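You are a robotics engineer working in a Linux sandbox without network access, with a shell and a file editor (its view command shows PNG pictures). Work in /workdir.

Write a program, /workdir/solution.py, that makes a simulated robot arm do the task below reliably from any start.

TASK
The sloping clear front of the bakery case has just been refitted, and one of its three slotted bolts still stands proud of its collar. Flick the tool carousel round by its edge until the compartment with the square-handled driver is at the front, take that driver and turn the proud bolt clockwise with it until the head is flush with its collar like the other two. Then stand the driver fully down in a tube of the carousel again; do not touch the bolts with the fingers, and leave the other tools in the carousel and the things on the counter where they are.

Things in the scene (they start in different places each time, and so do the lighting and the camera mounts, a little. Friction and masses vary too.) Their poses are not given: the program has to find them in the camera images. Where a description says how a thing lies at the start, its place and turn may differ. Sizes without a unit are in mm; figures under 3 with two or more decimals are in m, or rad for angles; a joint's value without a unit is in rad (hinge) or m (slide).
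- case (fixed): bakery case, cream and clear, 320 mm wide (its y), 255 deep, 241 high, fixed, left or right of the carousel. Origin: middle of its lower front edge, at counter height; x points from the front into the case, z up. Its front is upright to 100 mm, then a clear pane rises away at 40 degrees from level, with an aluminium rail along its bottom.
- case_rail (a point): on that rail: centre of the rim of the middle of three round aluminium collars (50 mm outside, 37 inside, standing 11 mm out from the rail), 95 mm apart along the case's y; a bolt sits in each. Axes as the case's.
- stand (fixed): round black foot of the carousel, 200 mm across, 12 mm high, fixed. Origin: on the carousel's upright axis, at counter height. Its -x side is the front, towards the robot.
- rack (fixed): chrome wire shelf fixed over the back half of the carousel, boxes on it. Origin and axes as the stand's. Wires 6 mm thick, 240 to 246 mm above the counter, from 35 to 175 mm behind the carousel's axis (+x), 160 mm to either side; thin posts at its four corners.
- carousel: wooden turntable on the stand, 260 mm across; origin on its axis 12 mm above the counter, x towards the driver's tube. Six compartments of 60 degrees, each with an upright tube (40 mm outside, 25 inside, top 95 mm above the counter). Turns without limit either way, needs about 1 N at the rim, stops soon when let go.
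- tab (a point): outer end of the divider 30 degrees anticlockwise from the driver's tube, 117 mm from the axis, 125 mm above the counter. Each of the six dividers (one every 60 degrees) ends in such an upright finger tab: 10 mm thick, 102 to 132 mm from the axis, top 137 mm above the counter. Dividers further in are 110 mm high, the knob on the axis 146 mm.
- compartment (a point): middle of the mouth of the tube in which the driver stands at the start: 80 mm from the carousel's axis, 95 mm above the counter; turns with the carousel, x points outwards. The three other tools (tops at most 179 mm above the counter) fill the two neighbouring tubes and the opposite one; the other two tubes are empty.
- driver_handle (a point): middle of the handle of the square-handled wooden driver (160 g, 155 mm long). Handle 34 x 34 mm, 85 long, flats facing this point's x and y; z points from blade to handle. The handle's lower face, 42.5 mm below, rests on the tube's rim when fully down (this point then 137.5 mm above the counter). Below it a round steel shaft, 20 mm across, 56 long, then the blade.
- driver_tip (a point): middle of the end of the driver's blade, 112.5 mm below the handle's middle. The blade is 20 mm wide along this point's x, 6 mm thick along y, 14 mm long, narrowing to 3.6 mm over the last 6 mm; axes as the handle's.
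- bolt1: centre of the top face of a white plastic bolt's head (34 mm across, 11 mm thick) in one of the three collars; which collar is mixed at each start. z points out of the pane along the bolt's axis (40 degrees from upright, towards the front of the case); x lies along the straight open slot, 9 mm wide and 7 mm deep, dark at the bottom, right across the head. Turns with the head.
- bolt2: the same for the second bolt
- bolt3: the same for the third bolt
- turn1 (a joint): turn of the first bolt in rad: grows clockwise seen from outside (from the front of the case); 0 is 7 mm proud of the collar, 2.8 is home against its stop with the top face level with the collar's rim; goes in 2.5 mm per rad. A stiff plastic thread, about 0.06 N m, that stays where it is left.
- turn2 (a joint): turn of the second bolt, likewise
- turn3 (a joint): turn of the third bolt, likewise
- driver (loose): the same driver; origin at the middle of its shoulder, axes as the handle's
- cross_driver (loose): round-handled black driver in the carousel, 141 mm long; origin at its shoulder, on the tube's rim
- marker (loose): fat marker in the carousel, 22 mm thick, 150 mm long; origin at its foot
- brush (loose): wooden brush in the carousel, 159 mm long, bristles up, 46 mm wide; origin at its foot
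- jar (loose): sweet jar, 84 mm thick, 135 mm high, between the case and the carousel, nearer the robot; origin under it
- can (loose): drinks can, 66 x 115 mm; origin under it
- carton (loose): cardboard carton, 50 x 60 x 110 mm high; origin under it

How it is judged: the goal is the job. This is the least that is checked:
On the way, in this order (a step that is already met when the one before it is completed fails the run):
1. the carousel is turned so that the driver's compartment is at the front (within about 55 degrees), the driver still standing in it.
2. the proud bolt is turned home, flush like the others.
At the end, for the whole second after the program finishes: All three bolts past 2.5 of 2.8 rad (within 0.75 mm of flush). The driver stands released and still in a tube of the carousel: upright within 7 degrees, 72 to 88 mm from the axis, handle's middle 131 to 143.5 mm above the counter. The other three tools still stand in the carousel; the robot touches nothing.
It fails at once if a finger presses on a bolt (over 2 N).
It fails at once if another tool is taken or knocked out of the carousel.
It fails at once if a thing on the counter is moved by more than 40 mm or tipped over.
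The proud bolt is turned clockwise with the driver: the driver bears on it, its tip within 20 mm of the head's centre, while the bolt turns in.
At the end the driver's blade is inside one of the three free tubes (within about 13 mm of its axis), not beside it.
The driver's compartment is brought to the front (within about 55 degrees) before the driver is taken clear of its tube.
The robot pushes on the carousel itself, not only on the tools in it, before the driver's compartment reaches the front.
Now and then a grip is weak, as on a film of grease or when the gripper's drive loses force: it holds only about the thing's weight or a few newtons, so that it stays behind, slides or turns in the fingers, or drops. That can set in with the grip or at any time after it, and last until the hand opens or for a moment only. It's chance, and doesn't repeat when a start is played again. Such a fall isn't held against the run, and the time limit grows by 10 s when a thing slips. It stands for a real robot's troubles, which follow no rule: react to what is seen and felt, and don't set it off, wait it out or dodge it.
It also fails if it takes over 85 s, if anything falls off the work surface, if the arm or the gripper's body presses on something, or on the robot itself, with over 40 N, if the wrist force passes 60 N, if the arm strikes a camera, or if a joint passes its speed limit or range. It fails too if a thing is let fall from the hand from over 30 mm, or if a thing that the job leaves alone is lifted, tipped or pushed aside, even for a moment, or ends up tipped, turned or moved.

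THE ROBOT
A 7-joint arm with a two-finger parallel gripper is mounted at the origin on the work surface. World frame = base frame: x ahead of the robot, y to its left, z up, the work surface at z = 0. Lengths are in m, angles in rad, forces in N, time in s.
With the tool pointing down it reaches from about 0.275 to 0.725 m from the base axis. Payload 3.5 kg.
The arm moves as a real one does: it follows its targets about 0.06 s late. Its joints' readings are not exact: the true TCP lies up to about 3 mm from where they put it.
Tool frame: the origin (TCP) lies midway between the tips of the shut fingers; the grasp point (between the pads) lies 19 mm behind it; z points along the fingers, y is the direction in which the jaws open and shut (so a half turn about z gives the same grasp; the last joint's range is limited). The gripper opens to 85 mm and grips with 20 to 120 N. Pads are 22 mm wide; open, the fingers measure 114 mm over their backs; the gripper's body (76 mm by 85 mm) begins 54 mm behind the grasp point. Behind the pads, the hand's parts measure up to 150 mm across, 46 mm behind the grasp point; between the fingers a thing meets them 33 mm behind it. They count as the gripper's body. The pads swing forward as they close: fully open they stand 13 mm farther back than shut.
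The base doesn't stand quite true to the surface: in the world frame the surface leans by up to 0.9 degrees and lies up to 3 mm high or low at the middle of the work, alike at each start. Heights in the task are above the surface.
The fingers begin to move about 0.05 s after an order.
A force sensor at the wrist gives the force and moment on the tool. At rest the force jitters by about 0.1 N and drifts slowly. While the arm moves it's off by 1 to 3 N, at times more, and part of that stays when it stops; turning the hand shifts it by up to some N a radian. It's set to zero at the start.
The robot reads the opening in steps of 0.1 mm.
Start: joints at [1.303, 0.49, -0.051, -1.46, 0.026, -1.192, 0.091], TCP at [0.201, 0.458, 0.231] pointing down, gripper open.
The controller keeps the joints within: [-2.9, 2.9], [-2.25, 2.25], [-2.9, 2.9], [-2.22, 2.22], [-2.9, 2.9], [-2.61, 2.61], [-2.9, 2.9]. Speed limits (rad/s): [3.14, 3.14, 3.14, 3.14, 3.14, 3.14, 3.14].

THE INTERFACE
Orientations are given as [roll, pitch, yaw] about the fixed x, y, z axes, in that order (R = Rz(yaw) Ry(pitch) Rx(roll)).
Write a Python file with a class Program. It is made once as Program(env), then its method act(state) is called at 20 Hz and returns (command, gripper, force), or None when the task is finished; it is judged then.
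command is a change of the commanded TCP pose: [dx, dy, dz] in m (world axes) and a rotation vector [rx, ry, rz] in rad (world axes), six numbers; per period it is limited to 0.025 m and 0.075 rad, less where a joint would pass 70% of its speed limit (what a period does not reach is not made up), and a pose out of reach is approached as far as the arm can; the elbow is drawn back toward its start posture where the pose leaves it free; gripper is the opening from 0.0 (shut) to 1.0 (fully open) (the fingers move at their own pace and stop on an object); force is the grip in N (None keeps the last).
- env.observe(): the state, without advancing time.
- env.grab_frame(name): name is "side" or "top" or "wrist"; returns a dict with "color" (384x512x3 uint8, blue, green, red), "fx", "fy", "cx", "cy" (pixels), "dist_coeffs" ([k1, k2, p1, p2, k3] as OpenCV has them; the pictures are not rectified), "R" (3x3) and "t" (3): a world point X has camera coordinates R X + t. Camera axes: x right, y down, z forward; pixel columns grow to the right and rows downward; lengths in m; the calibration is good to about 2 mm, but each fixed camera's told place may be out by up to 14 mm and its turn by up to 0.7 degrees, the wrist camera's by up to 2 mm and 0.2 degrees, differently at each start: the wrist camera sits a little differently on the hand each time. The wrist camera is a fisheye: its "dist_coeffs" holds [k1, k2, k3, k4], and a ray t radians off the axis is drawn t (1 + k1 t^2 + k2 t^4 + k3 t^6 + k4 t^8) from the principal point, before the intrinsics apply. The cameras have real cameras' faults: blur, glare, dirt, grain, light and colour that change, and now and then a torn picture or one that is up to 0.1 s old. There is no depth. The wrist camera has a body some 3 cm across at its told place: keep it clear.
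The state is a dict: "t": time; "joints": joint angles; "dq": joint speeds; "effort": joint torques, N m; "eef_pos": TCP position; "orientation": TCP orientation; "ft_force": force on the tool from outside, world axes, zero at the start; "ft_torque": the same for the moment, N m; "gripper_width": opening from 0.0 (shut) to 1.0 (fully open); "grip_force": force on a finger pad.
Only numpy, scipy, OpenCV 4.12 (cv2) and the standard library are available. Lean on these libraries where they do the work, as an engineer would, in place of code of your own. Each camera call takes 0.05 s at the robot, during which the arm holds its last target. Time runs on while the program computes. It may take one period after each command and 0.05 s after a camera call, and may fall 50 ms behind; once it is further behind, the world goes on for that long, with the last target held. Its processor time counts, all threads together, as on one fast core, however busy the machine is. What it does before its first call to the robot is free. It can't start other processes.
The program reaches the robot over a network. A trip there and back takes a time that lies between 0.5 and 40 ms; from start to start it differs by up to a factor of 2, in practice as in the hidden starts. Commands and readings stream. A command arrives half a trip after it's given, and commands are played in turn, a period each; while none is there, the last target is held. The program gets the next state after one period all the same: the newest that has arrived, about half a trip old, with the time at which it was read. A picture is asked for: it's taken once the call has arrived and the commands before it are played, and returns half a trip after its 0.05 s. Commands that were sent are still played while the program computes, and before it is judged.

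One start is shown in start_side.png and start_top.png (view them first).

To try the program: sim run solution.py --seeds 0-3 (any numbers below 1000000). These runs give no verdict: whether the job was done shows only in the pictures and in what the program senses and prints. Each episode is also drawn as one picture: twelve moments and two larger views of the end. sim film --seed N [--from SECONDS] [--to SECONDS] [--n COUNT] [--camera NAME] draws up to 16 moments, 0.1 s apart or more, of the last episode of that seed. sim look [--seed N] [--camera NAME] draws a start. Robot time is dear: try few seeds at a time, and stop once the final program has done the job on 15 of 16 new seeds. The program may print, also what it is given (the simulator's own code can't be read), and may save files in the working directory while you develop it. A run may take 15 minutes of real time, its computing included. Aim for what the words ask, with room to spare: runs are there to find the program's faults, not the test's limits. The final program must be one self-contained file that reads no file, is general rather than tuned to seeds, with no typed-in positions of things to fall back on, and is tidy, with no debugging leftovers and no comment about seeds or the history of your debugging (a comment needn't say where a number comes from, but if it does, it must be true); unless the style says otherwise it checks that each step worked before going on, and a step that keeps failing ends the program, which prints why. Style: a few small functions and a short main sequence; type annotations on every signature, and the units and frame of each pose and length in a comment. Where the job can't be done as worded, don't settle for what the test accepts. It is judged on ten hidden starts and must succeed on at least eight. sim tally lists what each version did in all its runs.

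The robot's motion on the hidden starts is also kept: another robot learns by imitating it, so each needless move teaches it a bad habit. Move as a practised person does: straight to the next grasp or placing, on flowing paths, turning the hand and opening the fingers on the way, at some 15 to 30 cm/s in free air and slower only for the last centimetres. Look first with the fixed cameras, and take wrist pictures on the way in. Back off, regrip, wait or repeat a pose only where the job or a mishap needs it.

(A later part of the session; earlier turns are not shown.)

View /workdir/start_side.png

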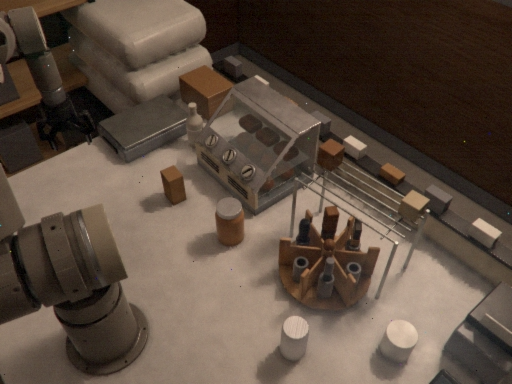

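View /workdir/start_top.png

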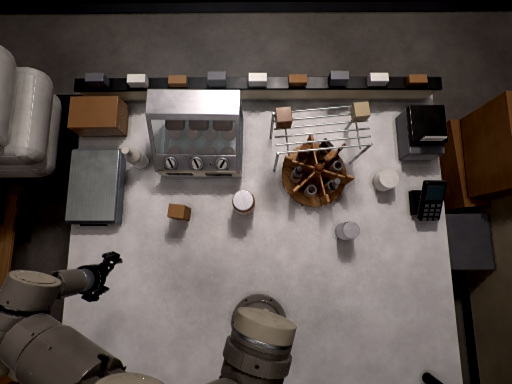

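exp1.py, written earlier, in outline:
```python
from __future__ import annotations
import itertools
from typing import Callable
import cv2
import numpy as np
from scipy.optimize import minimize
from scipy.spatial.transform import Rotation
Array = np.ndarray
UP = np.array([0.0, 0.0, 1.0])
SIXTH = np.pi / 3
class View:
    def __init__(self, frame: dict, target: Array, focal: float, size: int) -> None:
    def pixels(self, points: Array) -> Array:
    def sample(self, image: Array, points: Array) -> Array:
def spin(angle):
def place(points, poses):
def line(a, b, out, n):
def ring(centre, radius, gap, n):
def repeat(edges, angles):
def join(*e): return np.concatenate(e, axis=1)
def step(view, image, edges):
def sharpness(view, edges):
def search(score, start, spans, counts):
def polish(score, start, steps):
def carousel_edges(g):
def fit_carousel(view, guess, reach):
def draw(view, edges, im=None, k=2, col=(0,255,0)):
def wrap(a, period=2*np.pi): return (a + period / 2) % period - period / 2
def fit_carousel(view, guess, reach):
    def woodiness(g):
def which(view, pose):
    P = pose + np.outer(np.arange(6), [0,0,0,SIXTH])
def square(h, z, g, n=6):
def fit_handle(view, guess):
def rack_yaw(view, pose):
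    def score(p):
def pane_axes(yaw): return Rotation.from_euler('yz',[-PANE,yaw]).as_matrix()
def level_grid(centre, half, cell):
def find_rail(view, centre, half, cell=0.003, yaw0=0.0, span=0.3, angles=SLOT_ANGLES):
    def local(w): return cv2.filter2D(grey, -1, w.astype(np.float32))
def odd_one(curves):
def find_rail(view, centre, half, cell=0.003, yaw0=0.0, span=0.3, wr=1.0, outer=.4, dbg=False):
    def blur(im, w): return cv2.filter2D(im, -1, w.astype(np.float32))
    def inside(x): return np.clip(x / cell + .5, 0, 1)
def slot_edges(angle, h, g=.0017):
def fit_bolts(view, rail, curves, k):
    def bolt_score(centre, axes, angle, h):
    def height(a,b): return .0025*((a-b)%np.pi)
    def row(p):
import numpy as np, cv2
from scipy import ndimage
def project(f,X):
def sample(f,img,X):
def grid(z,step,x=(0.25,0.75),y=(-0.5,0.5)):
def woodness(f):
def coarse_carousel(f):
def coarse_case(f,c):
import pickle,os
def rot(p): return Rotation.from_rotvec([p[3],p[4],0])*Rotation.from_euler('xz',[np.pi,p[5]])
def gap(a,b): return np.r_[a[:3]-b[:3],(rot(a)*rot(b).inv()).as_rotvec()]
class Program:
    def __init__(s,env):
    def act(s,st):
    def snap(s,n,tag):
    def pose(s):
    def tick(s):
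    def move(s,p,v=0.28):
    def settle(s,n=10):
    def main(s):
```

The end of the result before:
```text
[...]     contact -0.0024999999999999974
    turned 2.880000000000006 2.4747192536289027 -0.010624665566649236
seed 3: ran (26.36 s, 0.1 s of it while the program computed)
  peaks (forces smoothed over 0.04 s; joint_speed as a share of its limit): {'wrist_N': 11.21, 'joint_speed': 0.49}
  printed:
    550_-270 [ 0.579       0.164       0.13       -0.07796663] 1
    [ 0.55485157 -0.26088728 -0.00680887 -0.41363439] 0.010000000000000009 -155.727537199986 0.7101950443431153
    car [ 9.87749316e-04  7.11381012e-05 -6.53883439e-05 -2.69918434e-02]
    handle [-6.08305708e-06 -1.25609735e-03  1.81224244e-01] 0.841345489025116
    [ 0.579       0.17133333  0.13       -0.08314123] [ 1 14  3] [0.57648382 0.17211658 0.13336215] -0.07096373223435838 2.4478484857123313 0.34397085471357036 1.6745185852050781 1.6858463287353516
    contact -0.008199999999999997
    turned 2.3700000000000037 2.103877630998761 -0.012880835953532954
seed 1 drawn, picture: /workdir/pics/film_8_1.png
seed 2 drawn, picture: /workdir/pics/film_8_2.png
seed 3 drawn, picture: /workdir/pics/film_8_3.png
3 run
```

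```bash
cd /workdir; cat > t11.py <<'E'
from exp1 import *
np.set_printoptions(precision=2,suppress=True,linewidth=200)
ims=[];im2=[]
for id in('515_-245','515_100','550_-270'):
    log,fr=pickle.load(open(f'data/e_{id}.pkl','rb')); F={f['tag']:f for f in fr}; row=[];row2=[]
    for tag in('g','l','t1','t2','b','b2','b4','b5'):
        f=F[tag]; st=f['st']; R=Rotation.from_euler('xyz',st['orientation']).as_matrix()
        row.append(cv2.resize(f['color'][130:220,222:278],None,fx=4,fy=4,interpolation=cv2.INTER_CUBIC))
    for tag in('ls','bs','bt'):
        f=F[tag]; st=f['st']; R=Rotation.from_euler('xyz',st['orientation']).as_matrix()
        row2.append(View(f,st['eef_pos']+.08*R[:,2],2200,500).color)
    ims.append(np.hstack(row)); im2.append(np.hstack(row2))
    if id!='515_-245':
      f0=None
      for i,(st,c,g,tag) in enumerate(log):
        if tag in('probe','hold','turn','stop'):
            R=Rotation.from_euler('xyz',st['orientation']).as_matrix()
            if f0 is None: f0=st['ft_force'];t0=st['ft_torque'];R0=R;p0=st['eef_pos'];c0=c
            if tag in('probe','turn') and i%2: continue
            print(tag,round(st['t'],2),R0.T@(c[:3]-c0[:3])*1e3,R0.T@(st['eef_pos']-p0)*1e3,round(c[5]-c0[5],2),R0.T@(st['ft_force']-f0),R0.T@(st['ft_torque']-t0),round(st['gripper_width']*85,1),round(st['grip_force']))
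cv2.imwrite('data/m.png',np.vstack(ims)); cv2.imwrite('data/m2.png',np.vstack(im2))
E
python3 t11.py
```

View /workdir/data/m.png

View /workdir/data/m2.png

```text
probe 12.94 [0. 0. 0.] [0. 0. 0.] 0.0 [0. 0. 0.] [0. 0. 0.] 33.3 69
probe 13.11 [ 0.08 -0.03  0.59] [ 0.48 -0.   -0.57] 0.0 [ 0.57 -0.27 -0.  ] [0.02 0.02 0.02] 33.3 69
probe 13.21 [ 0.16 -0.05  1.19] [0.58 0.04 0.03] 0.0 [-0.    0.04  0.12] [-0.01  0.02  0.01] 33.3 69
probe 13.31 [ 0.24 -0.08  1.78] [ 0.54 -0.18  0.7 ] 0.0 [-0.12 -0.37 -0.03] [0.   0.02 0.02] 33.3 69
probe 13.41 [ 0.32 -0.11  2.38] [ 0.68 -0.05  1.18] 0.0 [0.05 0.06 0.05] [-0.01  0.02  0.02] 33.3 69
probe 13.51 [ 0.4  -0.13  2.97] [ 0.8  -0.07  1.73] 0.0 [ 0.03 -0.28 -0.32] [-0.01  0.    0.02] 33.3 69
probe 13.61 [ 0.48 -0.16  3.56] [ 0.87 -0.1   2.32] 0.0 [-0.06  0.06  0.03] [0.01 0.02 0.02] 33.3 69
probe 13.71 [ 0.56 -0.18  4.16] [ 0.99 -0.13  2.87] 0.0 [-0.04 -0.15  0.07] [0.01 0.01 0.03] 33.3 69
probe 13.81 [ 0.64 -0.21  4.75] [ 1.1  -0.15  3.42] 0.0 [ 0.17 -0.37  0.04] [0.01 0.01 0.02] 33.3 69
probe 13.91 [ 0.72 -0.24  5.35] [ 1.24 -0.19  3.96] 0.0 [ 0.19 -0.27  0.3 ] [-0.01  0.01  0.01] 33.3 69
probe 14.01 [ 0.79 -0.26  5.94] [ 1.38 -0.22  4.46] 0.0 [-0.08  0.07  0.28] [0.   0.01 0.01] 33.3 69
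probe 14.11 [ 0.87 -0.29  6.54] [ 1.58 -0.26  4.94] 0.0 [ 0.4  -0.52  0.42] [0.01 0.03 0.02] 33.3 69
probe 14.21 [ 0.95 -0.32  7.13] [ 1.74 -0.31  5.43] 0.0 [ 0.09 -0.25  0.26] [0.   0.02 0.02] 33.3 69
probe 14.31 [ 1.03 -0.34  7.72] [ 1.94 -0.37  5.9 ] 0.0 [ 0.17 -0.64  0.51] [0.01 0.01 0.02] 33.3 69
probe 14.41 [ 1.11 -0.37  8.32] [ 2.16 -0.41  6.34] 0.0 [ 0.44 -0.41  0.11] [0.   0.01 0.01] 33.3 69
probe 14.51 [ 1.19 -0.4   8.91] [ 2.15 -0.4   7.07] 0.0 [ 0.1  -0.22  0.27] [0.01 0.03 0.02] 33.3 69
probe 14.61 [ 1.27 -0.42  9.51] [ 1.91 -0.4   7.96] 0.0 [ 0.25 -0.75 -0.06] [-0.01  0.01  0.01] 33.3 69
probe 14.71 [ 1.35 -0.45 10.1 ] [ 1.92 -0.35  8.55] 0.0 [-0.02 -1.29 -3.41] [ 0.24 -0.04  0.01] 33.3 69
hold 14.76 [ 1.35 -0.45 10.1 ] [ 1.97 -0.32  8.73] 0.0 [-0.43 -1.32 -5.92] [ 0.35 -0.12  0.01] 33.3 69
hold 14.81 [ 1.35 -0.45 10.1 ] [ 1.99 -0.28  8.91] 0.0 [-0.95 -1.78 -8.41] [ 0.52 -0.22 -0.01] 33.3 70
hold 14.86 [ 1.35 -0.45 10.1 ] [ 1.98 -0.25  9.01] 0.0 [ -1.11  -2.08 -10.33] [ 0.6  -0.22  0.  ] 33.3 70
hold 14.91 [ 1.35 -0.45 10.1 ] [ 1.92 -0.21  9.09] 0.0 [ -0.85  -2.18 -11.49] [ 0.67 -0.2  -0.01] 33.3 70
hold 14.96 [ 1.35 -0.45 10.1 ] [ 1.87 -0.17  9.17] 0.0 [ -0.87  -2.46 -12.72] [ 0.77 -0.15  0.  ] 33.3 70
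hold 15.01 [ 1.35 -0.45 10.1 ] [ 1.84 -0.11  9.24] 0.0 [ -0.65  -2.9  -13.84] [ 0.85 -0.12 -0.01] 33.3 70
hold 15.06 [ 1.35 -0.45 10.1 ] [ 1.8  -0.08  9.31] 0.0 [ -0.74  -3.08 -15.15] [ 0.94 -0.09 -0.01] 33.3 70
hold 15.11 [ 1.35 -0.45 10.1 ] [ 1.75 -0.05  9.39] 0.0 [ -0.99  -3.43 -16.27] [ 1.04 -0.07  0.01] 33.3 70
turn 15.28 [ 1.25 -0.41  9.31] [1.64 0.04 9.56] -0.08 [ -0.94  -3.63 -19.08] [ 1.23 -0.04 -0.02] 33.3 71
turn 15.38 [ 1.19 -0.39  8.88] [0.94 0.36 9.  ] -0.16 [-0.41 -1.65 -8.32] [ 0.25 -0.01  0.01] 33.3 70
turn 15.47 [ 1.23 -0.41  9.21] [0.22 0.55 8.58] -0.24 [-0.34 -0.22 -3.38] [ 0.13 -0.1   0.02] 33.3 69
turn 15.57 [ 1.26 -0.42  9.4 ] [0.06 0.44 8.91] -0.32 [-1.47 -1.3  -6.78] [ 0.32 -0.31  0.01] 33.3 69
turn 15.68 [ 1.25 -0.41  9.34] [-0.11  0.47  9.1 ] -0.4 [-1.38 -2.29 -8.23] [ 0.49 -0.47 -0.01] 33.3 69
turn 15.78 [ 1.24 -0.41  9.28] [-0.25  0.48  9.07] -0.48 [-1.78 -1.86 -8.16] [ 0.42 -0.53 -0.01] 33.3 70
turn 15.88 [ 1.23 -0.41  9.22] [-0.3   0.47  9.02] -0.56 [-2.03 -1.73 -8.18] [ 0.4  -0.56 -0.  ] 33.3 70
turn 15.97 [ 1.23 -0.41  9.21] [-0.35  0.43  9.02] -0.64 [-1.36 -1.42 -7.18] [ 0.39 -0.54 -0.  ] 33.3 70
turn 16.07 [ 1.23 -0.41  9.22] [-0.34  0.4   9.03] -0.72 [-2.17 -1.65 -7.36] [ 0.4  -0.53 -0.  ] 33.3 70
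turn 16.18 [ 1.24 -0.41  9.26] [-0.31  0.4   9.07] -0.8 [-2.03 -1.42 -7.03] [ 0.4 -0.5  0. ] 33.3 70
turn 16.27 [ 1.26 -0.42  9.42] [-0.24  0.51  9.18] -0.88 [-1.24 -0.4  -4.8 ] [ 0.22 -0.38 -0.  ] 33.3 69
turn 16.38 [ 1.3  -0.43  9.72] [-0.15  0.39  9.45] -0.96 [-0.73 -0.56 -3.14] [ 0.15 -0.27  0.01] 33.3 69
turn 16.48 [ 1.37 -0.46 10.26] [0.2  0.4  9.89] -1.04 [ 0.09  0.04 -1.  ] [ 0.01  0.02 -0.  ] 33.3 69
turn 16.57 [ 1.41 -0.47 10.56] [ 0.44  0.36 10.23] -1.12 [-0.08 -0.72 -4.89] [0.19 0.04 0.01] 33.3 69
turn 16.68 [ 1.42 -0.47 10.64] [ 0.6   0.39 10.42] -1.2 [-0.51 -1.35 -7.  ] [0.36 0.05 0.  ] 33.3 69
turn 16.77 [ 1.42 -0.47 10.65] [ 0.68  0.32 10.49] -1.28 [-0.59 -1.35 -7.46] [ 0.42  0.04 -0.01] 33.3 69
turn 16.88 [ 1.42 -0.47 10.62] [ 0.72  0.21 10.51] -1.36 [ 0.27 -1.54 -7.79] [0.5  0.08 0.02] 33.3 69
turn 16.98 [ 1.43 -0.47 10.66] [ 0.73  0.07 10.55] -1.44 [ 0.32 -2.31 -6.12] [ 0.57  0.13 -0.  ] 33.3 69
turn 17.07 [ 1.44 -0.48 10.78] [ 0.72 -0.15 10.64] -1.52 [ 0.76 -3.38 -6.11] [0.69 0.13 0.  ] 33.3 70
turn 17.18 [ 1.47 -0.49 10.98] [ 0.63 -0.53 10.96] -1.6 [-0.17 -2.23 -4.7 ] [0.83 0.15 0.01] 33.3 70
turn 17.27 [ 1.53 -0.51 11.44] [ 0.44 -0.89 11.57] -1.68 [ 0.62 -3.12 -0.74] [0.67 0.18 0.03] 33.3 69
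turn 17.38 [ 1.6  -0.53 11.92] [ 0.47 -1.09 12.01] -1.76 [ 0.07 -4.38 -1.52] [ 0.94  0.22 -0.04] 33.3 69
turn 17.48 [ 1.67 -0.55 12.45] [ 0.61 -1.54 12.63] -1.84 [ 0.57 -3.39 -0.8 ] [ 1.21  0.3  -0.04] 33.3 69
turn 17.57 [ 1.73 -0.57 12.89] [ 0.76 -1.94 13.22] -1.92 [ 1.28 -5.69 -1.65] [ 1.48  0.38 -0.04] 33.3 69
turn 17.68 [ 1.78 -0.59 13.27] [ 0.92 -2.3  13.74] -2.0 [ 0.9  -5.7  -3.06] [ 1.67  0.47 -0.07] 33.3 69
turn 17.77 [ 1.82 -0.6  13.6 ] [ 1.14 -2.3  14.05] -2.08 [ 1.05 -5.51 -3.42] [ 1.73  0.52 -0.08] 33.3 69
turn 17.88 [ 1.86 -0.62 13.92] [ 1.35 -2.32 14.35] -2.16 [ 1.46 -6.47 -3.63] [ 1.74  0.63 -0.06] 33.3 69
turn 17.98 [ 1.9  -0.63 14.17] [ 1.52 -2.34 14.65] -2.24 [ 1.74 -6.09 -4.54] [ 1.76  0.72 -0.07] 33.3 69
turn 18.07 [ 1.92 -0.64 14.37] [ 1.71 -2.36 14.92] -2.3 [ 2.51 -6.59 -4.07] [ 1.73  0.83 -0.07] 33.3 69
turn 18.18 [ 1.95 -0.65 14.6 ] [ 1.81 -2.29 15.17] -2.33 [ 3.75 -6.38 -2.64] [ 1.77  1.   -0.07] 33.3 69
turn 18.27 [ 1.98 -0.66 14.81] [ 2.05 -2.53 15.51] -2.36 [ 3.02 -5.97 -3.81] [ 1.43  0.88 -0.07] 33.3 69
turn 18.38 [ 2.01 -0.67 14.99] [ 2.3  -2.56 16.3 ] -2.39 [ 2.48 -5.51 -3.51] [ 1.39  0.79 -0.06] 33.3 69
turn 18.48 [ 2.03 -0.67 15.19] [ 2.36 -2.51 16.43] -2.42 [ 2.35 -5.54 -3.18] [ 1.42  0.87 -0.05] 33.3 69
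turn 18.57 [ 2.07 -0.69 15.45] [ 2.44 -2.49 16.56] -2.45 [ 2.09 -5.71 -2.62] [ 1.43  0.89 -0.06] 33.3 69
turn 18.68 [ 2.1  -0.7  15.66] [ 2.53 -2.49 16.79] -2.48 [ 3.31 -4.79 -3.3 ] [ 1.4   0.92 -0.05] 33.3 69
turn 18.77 [ 2.12 -0.7  15.87] [ 2.62 -2.46 17.02] -2.51 [ 2.57 -6.06 -3.08] [ 1.36  0.97 -0.07] 33.3 69
turn 18.88 [ 2.16 -0.72 16.14] [ 2.74 -2.43 17.21] -2.54 [ 2.89 -5.01 -2.31] [ 1.33  1.02 -0.06] 33.3 69
turn 18.98 [ 2.2  -0.73 16.41] [ 2.81 -2.41 17.44] -2.57 [ 2.67 -5.52 -2.69] [ 1.32  1.04 -0.07] 33.3 69
turn 19.07 [ 2.24 -0.74 16.71] [ 2.94 -2.37 17.73] -2.6 [ 2.88 -4.22 -2.03] [ 1.25  1.12 -0.06] 33.3 69
turn 19.18 [ 2.27 -0.75 16.98] [ 3.04 -2.32 18.  ] -2.63 [ 2.92 -5.01 -2.6 ] [ 1.23  1.16 -0.07] 33.3 69
turn 19.27 [ 2.31 -0.77 17.26] [ 3.14 -2.28 18.25] -2.66 [ 3.93 -4.17 -2.33] [ 1.2   1.2  -0.06] 33.3 69
turn 19.38 [ 2.34 -0.78 17.51] [ 3.22 -2.23 18.46] -2.69 [ 3.34 -4.93 -2.68] [ 1.22  1.2  -0.07] 33.3 69
turn 19.48 [ 2.37 -0.78 17.68] [ 3.29 -2.2  18.63] -2.72 [ 3.52 -4.94 -4.29] [ 1.27  1.17 -0.07] 33.3 69
turn 19.57 [ 2.38 -0.79 17.76] [ 3.37 -2.15 18.74] -2.75 [ 3.18 -4.76 -4.93] [ 1.32  1.19 -0.06] 33.3 69
turn 19.68 [ 2.39 -0.79 17.85] [ 3.43 -2.12 18.81] -2.78 [ 3.68 -4.54 -4.74] [ 1.28  1.2  -0.06] 33.3 69
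turn 19.77 [ 2.4  -0.8  17.94] [ 3.48 -2.08 18.87] -2.81 [ 4.36 -4.77 -4.7 ] [ 1.26  1.23 -0.07] 33.3 69
turn 19.88 [ 2.41 -0.8  18.03] [ 3.55 -2.03 18.93] -2.84 [ 3.53 -4.75 -4.91] [ 1.25  1.25 -0.07] 33.3 69
turn 19.98 [ 2.42 -0.8  18.11] [ 3.6  -1.99 19.  ] -2.87 [ 4.04 -4.46 -4.85] [ 1.23  1.27 -0.07] 33.3 69
stop 20.07 [ 2.43 -0.81 18.15] [ 3.64 -1.94 19.06] -2.88 [ 4.06 -4.08 -5.04] [ 1.22  1.3  -0.08] 33.3 69
stop 20.12 [ 2.43 -0.81 18.15] [ 3.67 -1.93 19.09] -2.88 [ 3.98 -4.31 -4.98] [ 1.24  1.31 -0.06] 33.3 69
stop 20.18 [ 2.43 -0.81 18.15] [ 3.66 -1.89 19.12] -2.88 [ 3.87 -4.66 -5.26] [ 1.35  1.31 -0.07] 33.3 69
stop 20.23 [ 2.43 -0.81 18.15] [ 3.66 -1.87 19.11] -2.88 [ 3.75 -4.89 -5.22] [ 1.3   1.32 -0.09] 33.3 69
stop 20.27 [ 2.43 -0.81 18.15] [ 3.68 -1.9  19.11] -2.88 [ 3.85 -4.29 -5.19] [ 1.18  1.3  -0.08] 33.3 69
stop 20.32 [ 2.43 -0.81 18.15] [ 3.69 -1.91 19.09] -2.88 [ 3.87 -4.27 -4.95] [ 1.19  1.29 -0.07] 33.3 69
probe 16.12 [0. 0. 0.] [0. 0. 0.] 0.0 [0. 0. 0.] [0. 0. 0.] 34.0 67
probe 16.29 [-0.06  0.05  0.59] [ 0.17 -0.57  0.23] 0.0 [-0.13 -0.13 -0.53] [ 0.06  0.01 -0.  ] 34.0 67
probe 16.39 [-0.13  0.1   1.19] [ 0.12 -0.6   1.03] 0.0 [-0.21 -0.15 -0.36] [ 0.04 -0.01  0.01] 34.0 67
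probe 16.49 [-0.19  0.15  1.78] [-0.25 -0.85  1.85] 0.0 [ 0.17 -0.03 -0.01] [0.02 0.01 0.01] 34.0 67
probe 16.59 [-0.25  0.21  2.38] [-0.02 -0.75  2.52] 0.0 [ 0.57  0.22 -0.06] [0.02 0.03 0.  ] 34.0 67
probe 16.69 [-0.32  0.26  2.97] [-0.06 -0.7   3.09] 0.0 [ 0.36 -0.25  0.05] [ 0.03  0.02 -0.  ] 34.0 67
probe 16.79 [-0.38  0.31  3.57] [-0.15 -0.65  3.67] 0.0 [ 0.48 -0.04 -0.07] [0.03 0.02 0.  ] 34.0 67
probe 16.89 [-0.45  0.36  4.16] [-0.21 -0.59  4.26] 0.0 [ 0.85 -0.18 -0.02] [0.02 0.01 0.01] 34.0 67
probe 16.99 [-0.51  0.41  4.76] [-0.27 -0.57  4.87] 0.0 [ 0.34  0.24 -0.04] [0.02 0.03 0.  ] 34.0 67
probe 17.09 [-0.57  0.46  5.35] [-0.34 -0.5   5.46] 0.0 [ 0.27  0.72 -0.16] [0.02 0.02 0.01] 34.0 67
probe 17.19 [-0.64  0.51  5.94] [-0.4  -0.47  6.06] 0.0 [ 0.09  0.9  -0.06] [0.02 0.02 0.  ] 34.0 67
probe 17.29 [-0.7   0.56  6.54] [-0.46 -0.42  6.65] 0.0 [0.03 0.58 0.18] [0.02 0.02 0.  ] 34.0 67
probe 17.39 [-0.76  0.62  7.13] [-0.55 -0.36  7.23] 0.0 [ 0.36  0.48 -0.24] [ 0.01  0.02 -0.  ] 34.0 67
probe 17.49 [-0.83  0.67  7.73] [-0.59 -0.32  7.84] 0.0 [0.44 0.56 0.06] [0.02 0.03 0.01] 34.0 67
probe 17.59 [-0.89  0.72  8.32] [-0.66 -0.28  8.44] 0.0 [0.24 0.64 0.22] [0.02 0.01 0.01] 34.0 67
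probe 17.69 [-0.96  0.77  8.92] [-0.73 -0.21  9.02] 0.0 [-0.03  0.46 -0.15] [ 0.02  0.02 -0.  ] 34.0 67
probe 17.79 [-1.02  0.82  9.51] [-0.78 -0.16  9.62] 0.0 [0.32 0.78 0.01] [ 0.03  0.02 -0.  ] 34.0 67
probe 17.89 [-1.08  0.87 10.1 ] [-0.85 -0.12 10.22] 0.0 [ 0.15  0.53 -0.01] [0.02 0.01 0.01] 34.0 67
probe 17.99 [-1.15  0.92 10.7 ] [-0.9  -0.06 10.81] 0.0 [0.19 0.65 0.1 ] [ 0.02  0.01 -0.01] 34.0 67
probe 18.09 [-1.21  0.97 11.29] [-0.99 -0.01 11.39] 0.0 [ 0.14  0.56 -0.16] [0.02 0.01 0.01] 34.0 67
probe 18.19 [-1.27  1.03 11.89] [-1.03  0.05 11.99] 0.0 [-0.73  0.25  0.32] [0.01 0.01 0.  ] 34.0 67
probe 18.29 [-1.34  1.08 12.48] [-1.11  0.1  12.59] 0.0 [-0.3   0.83  0.02] [ 0.02  0.02 -0.  ] 34.0 67
probe 18.39 [-1.4   1.13 13.08] [-1.18  0.13 13.18] 0.0 [-0.65  0.17 -0.03] [0.02 0.01 0.01] 34.0 67
probe 18.49 [-1.47  1.18 13.67] [-1.23  0.18 13.78] 0.0 [-0.66  0.22  0.19] [ 0.03 -0.    0.  ] 34.0 67
probe 18.59 [-1.53  1.23 14.27] [-1.31  0.24 14.37] 0.0 [-0.31  0.44  0.18] [0.02 0.01 0.  ] 34.0 67
probe 18.69 [-1.59  1.28 14.86] [-1.37  0.28 14.97] 0.0 [0.38 0.4  0.27] [0.03 0.01 0.  ] 34.0 67
probe 18.79 [-1.66  1.33 15.45] [-1.45  0.3  15.56] 0.0 [ 0.43  0.46 -0.79] [0.07 0.06 0.  ] 34.0 67
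hold 18.89 [-1.69  1.36 15.75] [-1.55  0.42 16.02] 0.0 [ 0.75 -0.23 -6.15] [0.27 0.17 0.  ] 34.0 68
hold 18.94 [-1.69  1.36 15.75] [-1.63  0.46 16.22] 0.0 [ 0.78 -0.43 -9.36] [0.38 0.23 0.  ] 34.0 68
hold 18.99 [-1.69  1.36 15.75] [-1.66  0.51 16.33] 0.0 [  1.    -0.7  -10.72] [ 0.44  0.26 -0.01] 34.0 68
hold 19.04 [-1.69  1.36 15.75] [-1.64  0.5  16.31] 0.0 [  1.11  -0.91 -10.41] [0.44 0.25 0.01] 34.0 68
hold 19.09 [-1.69  1.36 15.75] [-1.65  0.49 16.3 ] 0.0 [ 1.12 -0.78 -9.92] [0.43 0.25 0.01] 34.0 68
hold 19.14 [-1.69  1.36 15.75] [-1.64  0.49 16.27] 0.0 [ 1.22 -0.98 -9.48] [0.4  0.25 0.  ] 34.0 68
hold 19.19 [-1.69  1.36 15.75] [-1.63  0.49 16.27] 0.0 [ 1.28 -0.77 -9.62] [ 0.4   0.24 -0.01] 34.0 68
hold 19.24 [-1.69  1.36 15.75] [-1.6   0.48 16.27] 0.0 [ 1.05 -0.65 -9.7 ] [0.39 0.24 0.  ] 34.0 68
turn 19.29 [-1.68  1.35 15.66] [-1.61  0.48 16.28] -0.04 [ 0.98 -1.14 -9.72] [ 0.44  0.23 -0.  ] 34.0 68
turn 19.47 [-1.67  1.34 15.59] [-1.39  0.43 16.13] -0.12 [ 0.23 -0.69 -6.55] [ 0.37 -0.05 -0.05] 34.0 68
turn 19.57 [-1.68  1.36 15.72] [-1.55  0.11 16.18] -0.2 [ 1.11 -0.73 -6.03] [ 0.57  0.33 -0.07] 34.0 67
turn 19.67 [-1.69  1.36 15.76] [-1.47  0.11 16.51] -0.28 [ 0.97 -1.65 -7.21] [ 0.87  0.24 -0.06] 34.0 67
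turn 19.77 [-1.7   1.37 15.86] [-1.35 -0.02 16.71] -0.36 [-0.38 -2.3  -5.73] [ 0.9   0.17 -0.05] 34.0 67
turn 19.87 [-1.73  1.39 16.13] [-1.28 -0.15 16.88] -0.44 [ 0.27 -1.9  -3.87] [ 0.89  0.17 -0.08] 34.0 67
turn 19.97 [-1.75  1.41 16.36] [-1.2  -0.26 17.17] -0.52 [ 1.04 -2.84 -4.64] [ 0.95  0.21 -0.07] 34.0 67
turn 20.07 [-1.79  1.44 16.66] [-1.13 -0.35 17.49] -0.6 [ 1.07 -2.7  -3.27] [ 1.02  0.27 -0.07] 34.0 67
turn 20.17 [-1.82  1.46 16.96] [-1.08 -0.43 17.8 ] -0.68 [ 1.3  -3.34 -4.11] [ 1.09  0.37 -0.06] 34.0 67
turn 20.27 [-1.84  1.48 17.13] [-0.99 -0.5  18.13] -0.76 [ 1.16 -3.53 -5.74] [ 1.18  0.48 -0.07] 34.0 67
turn 20.37 [-1.85  1.49 17.25] [-0.93 -0.58 18.36] -0.84 [ 2.14 -3.37 -5.93] [ 1.2   0.54 -0.06] 34.0 67
turn 20.47 [-1.87  1.5  17.41] [-0.8  -0.62 18.52] -0.92 [ 1.46 -3.82 -5.74] [ 1.23  0.6  -0.07] 34.0 67
turn 20.57 [-1.88  1.51 17.54] [-0.68 -0.64 18.71] -1.0 [ 1.36 -3.06 -5.59] [ 1.26  0.67 -0.05] 34.0 67
turn 20.67 [-1.89  1.52 17.67] [-0.56 -0.66 18.88] -1.08 [ 1.96 -4.25 -5.98] [ 1.24  0.73 -0.07] 34.0 67
turn 20.77 [-1.91  1.54 17.79] [-0.44 -0.63 19.06] -1.16 [ 3.03 -4.74 -5.57] [ 1.26  0.8  -0.06] 34.0 67
turn 20.87 [-1.92  1.55 17.94] [-0.32 -0.64 19.22] -1.24 [ 2.32 -2.72 -5.75] [ 1.24  0.86 -0.04] 34.0 67
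turn 20.97 [-1.94  1.56 18.08] [-0.24 -0.6  19.39] -1.32 [ 2.97 -3.16 -5.29] [ 1.23  0.92 -0.05] 34.0 67
turn 21.07 [-1.96  1.57 18.25] [-0.11 -0.54 19.55] -1.4 [ 3.2  -3.97 -5.28] [ 1.21  0.99 -0.05] 34.0 67
turn 21.17 [-1.97  1.58 18.37] [-0.01 -0.48 19.75] -1.48 [ 2.66 -3.08 -6.02] [ 1.19  1.06 -0.06] 34.0 67
turn 21.27 [-1.98  1.6  18.51] [ 0.08 -0.4  19.9 ] -1.56 [ 3.9  -2.96 -5.39] [ 1.14  1.11 -0.05] 34.0 67
turn 21.37 [-2.    1.61 18.69] [ 0.18 -0.32 20.05] -1.64 [ 3.66 -3.03 -5.41] [ 1.11  1.14 -0.05] 34.0 67
turn 21.47 [-2.01  1.62 18.8 ] [ 0.25 -0.24 20.26] -1.72 [ 4.19 -2.25 -6.24] [ 1.04  1.19 -0.06] 34.0 67
turn 21.57 [-2.03  1.63 18.92] [ 0.31 -0.13 20.4 ] -1.8 [ 3.63 -2.78 -6.15] [ 1.01  1.2  -0.06] 34.0 67
turn 21.67 [-2.05  1.65 19.08] [ 0.35 -0.02 20.56] -1.88 [ 3.63 -2.25 -5.69] [ 0.94  1.18 -0.05] 34.0 67
turn 21.77 [-2.05  1.65 19.15] [ 0.36  0.08 20.72] -1.94 [ 3.09 -1.86 -5.46] [ 0.87  1.17 -0.05] 34.0 67
turn 21.87 [-2.05  1.65 19.17] [ 0.34  0.22 20.93] -1.97 [ 3.8  -2.15 -5.94] [ 0.84  1.4  -0.04] 34.0 67
turn 21.97 [-2.06  1.66 19.21] [ 0.29  0.29 20.9 ] -2.0 [ 4.37 -1.74 -5.21] [ 0.79  1.39 -0.04] 34.0 67
turn 22.07 [-2.07  1.67 19.34] [ 0.32  0.29 20.93] -2.03 [ 3.78 -1.77 -3.95] [ 0.78  1.18 -0.04] 34.0 67
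turn 22.17 [-2.09  1.68 19.51] [ 0.34  0.33 20.94] -2.06 [ 2.84 -2.4  -3.62] [ 0.73  1.01 -0.03] 34.0 67
turn 22.27 [-2.11  1.7  19.67] [ 0.36  0.4  20.95] -2.09 [ 2.75 -1.7  -3.92] [ 0.75  0.87 -0.05] 34.0 67
turn 22.37 [-2.12  1.71 19.83] [ 0.37  0.66 21.01] -2.12 [ 2.46 -2.05 -4.02] [ 0.84  0.73 -0.03] 34.0 67
turn 22.47 [-2.14  1.73 20.01] [ 0.05  0.96 20.92] -2.15 [ 3.42 -1.55 -3.54] [ 0.62  1.13 -0.05] 34.0 67
turn 22.57 [-2.17  1.74 20.22] [-0.18  1.06 20.98] -2.18 [ 4.37 -1.06 -3.58] [ 0.52  1.47 -0.03] 34.0 67
turn 22.67 [-2.19  1.76 20.41] [-0.33  1.12 21.05] -2.21 [ 4.36 -0.91 -3.6 ] [ 0.47  1.58 -0.03] 34.0 67
turn 22.77 [-2.21  1.78 20.6 ] [-0.45  1.17 21.18] -2.24 [ 4.88 -0.32 -3.76] [ 0.41  1.61 -0.04] 34.0 67
turn 22.87 [-2.21  1.78 20.63] [-0.53  1.22 21.28] -2.27 [ 5.45 -0.91 -5.78] [ 0.42  1.7  -0.06] 34.0 67
turn 22.97 [-2.2   1.77 20.55] [-0.59  1.25 21.32] -2.3 [ 4.3  -0.74 -6.84] [ 0.5   1.61 -0.04] 34.0 67
turn 23.07 [-2.2   1.77 20.52] [-0.59  1.32 21.33] -2.33 [ 4.63 -0.72 -6.41] [ 0.53  1.49 -0.11] 34.0 67
turn 23.17 [-2.19  1.76 20.44] [-0.64  1.4  21.31] -2.36 [ 4.01 -1.28 -7.21] [ 0.58  1.32 -0.2 ] 34.0 66
stop 23.27 [-2.18  1.76 20.39] [-0.75  1.48 21.28] -2.37 [ 4.01 -0.97 -6.35] [ 0.55  1.37 -0.33] 34.0 66
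stop 23.32 [-2.18  1.76 20.39] [-0.8   1.49 21.26] -2.37 [ 3.32 -0.65 -6.02] [ 0.53  1.37 -0.37] 33.8 66
stop 23.37 [-2.18  1.76 20.39] [-0.92  1.55 21.23] -2.37 [ 4.18 -0.7  -6.48] [ 0.39  1.64 -0.36] 33.8 66
stop 23.42 [-2.18  1.76 20.39] [-1.07  1.72 21.27] -2.37 [ 5.48 -1.1  -8.37] [ 0.48  1.93 -0.34] 33.8 66
stop 23.47 [-2.18  1.76 20.39] [-1.07  1.94 21.29] -2.37 [ 5.58 -1.54 -8.95] [ 0.7   1.82 -0.33] 33.8 66
stop 23.52 [-2.18  1.76 20.39] [-1.07  1.96 21.3 ] -2.37 [ 5.17 -1.64 -9.48] [ 0.7   1.79 -0.33] 33.8 66
```

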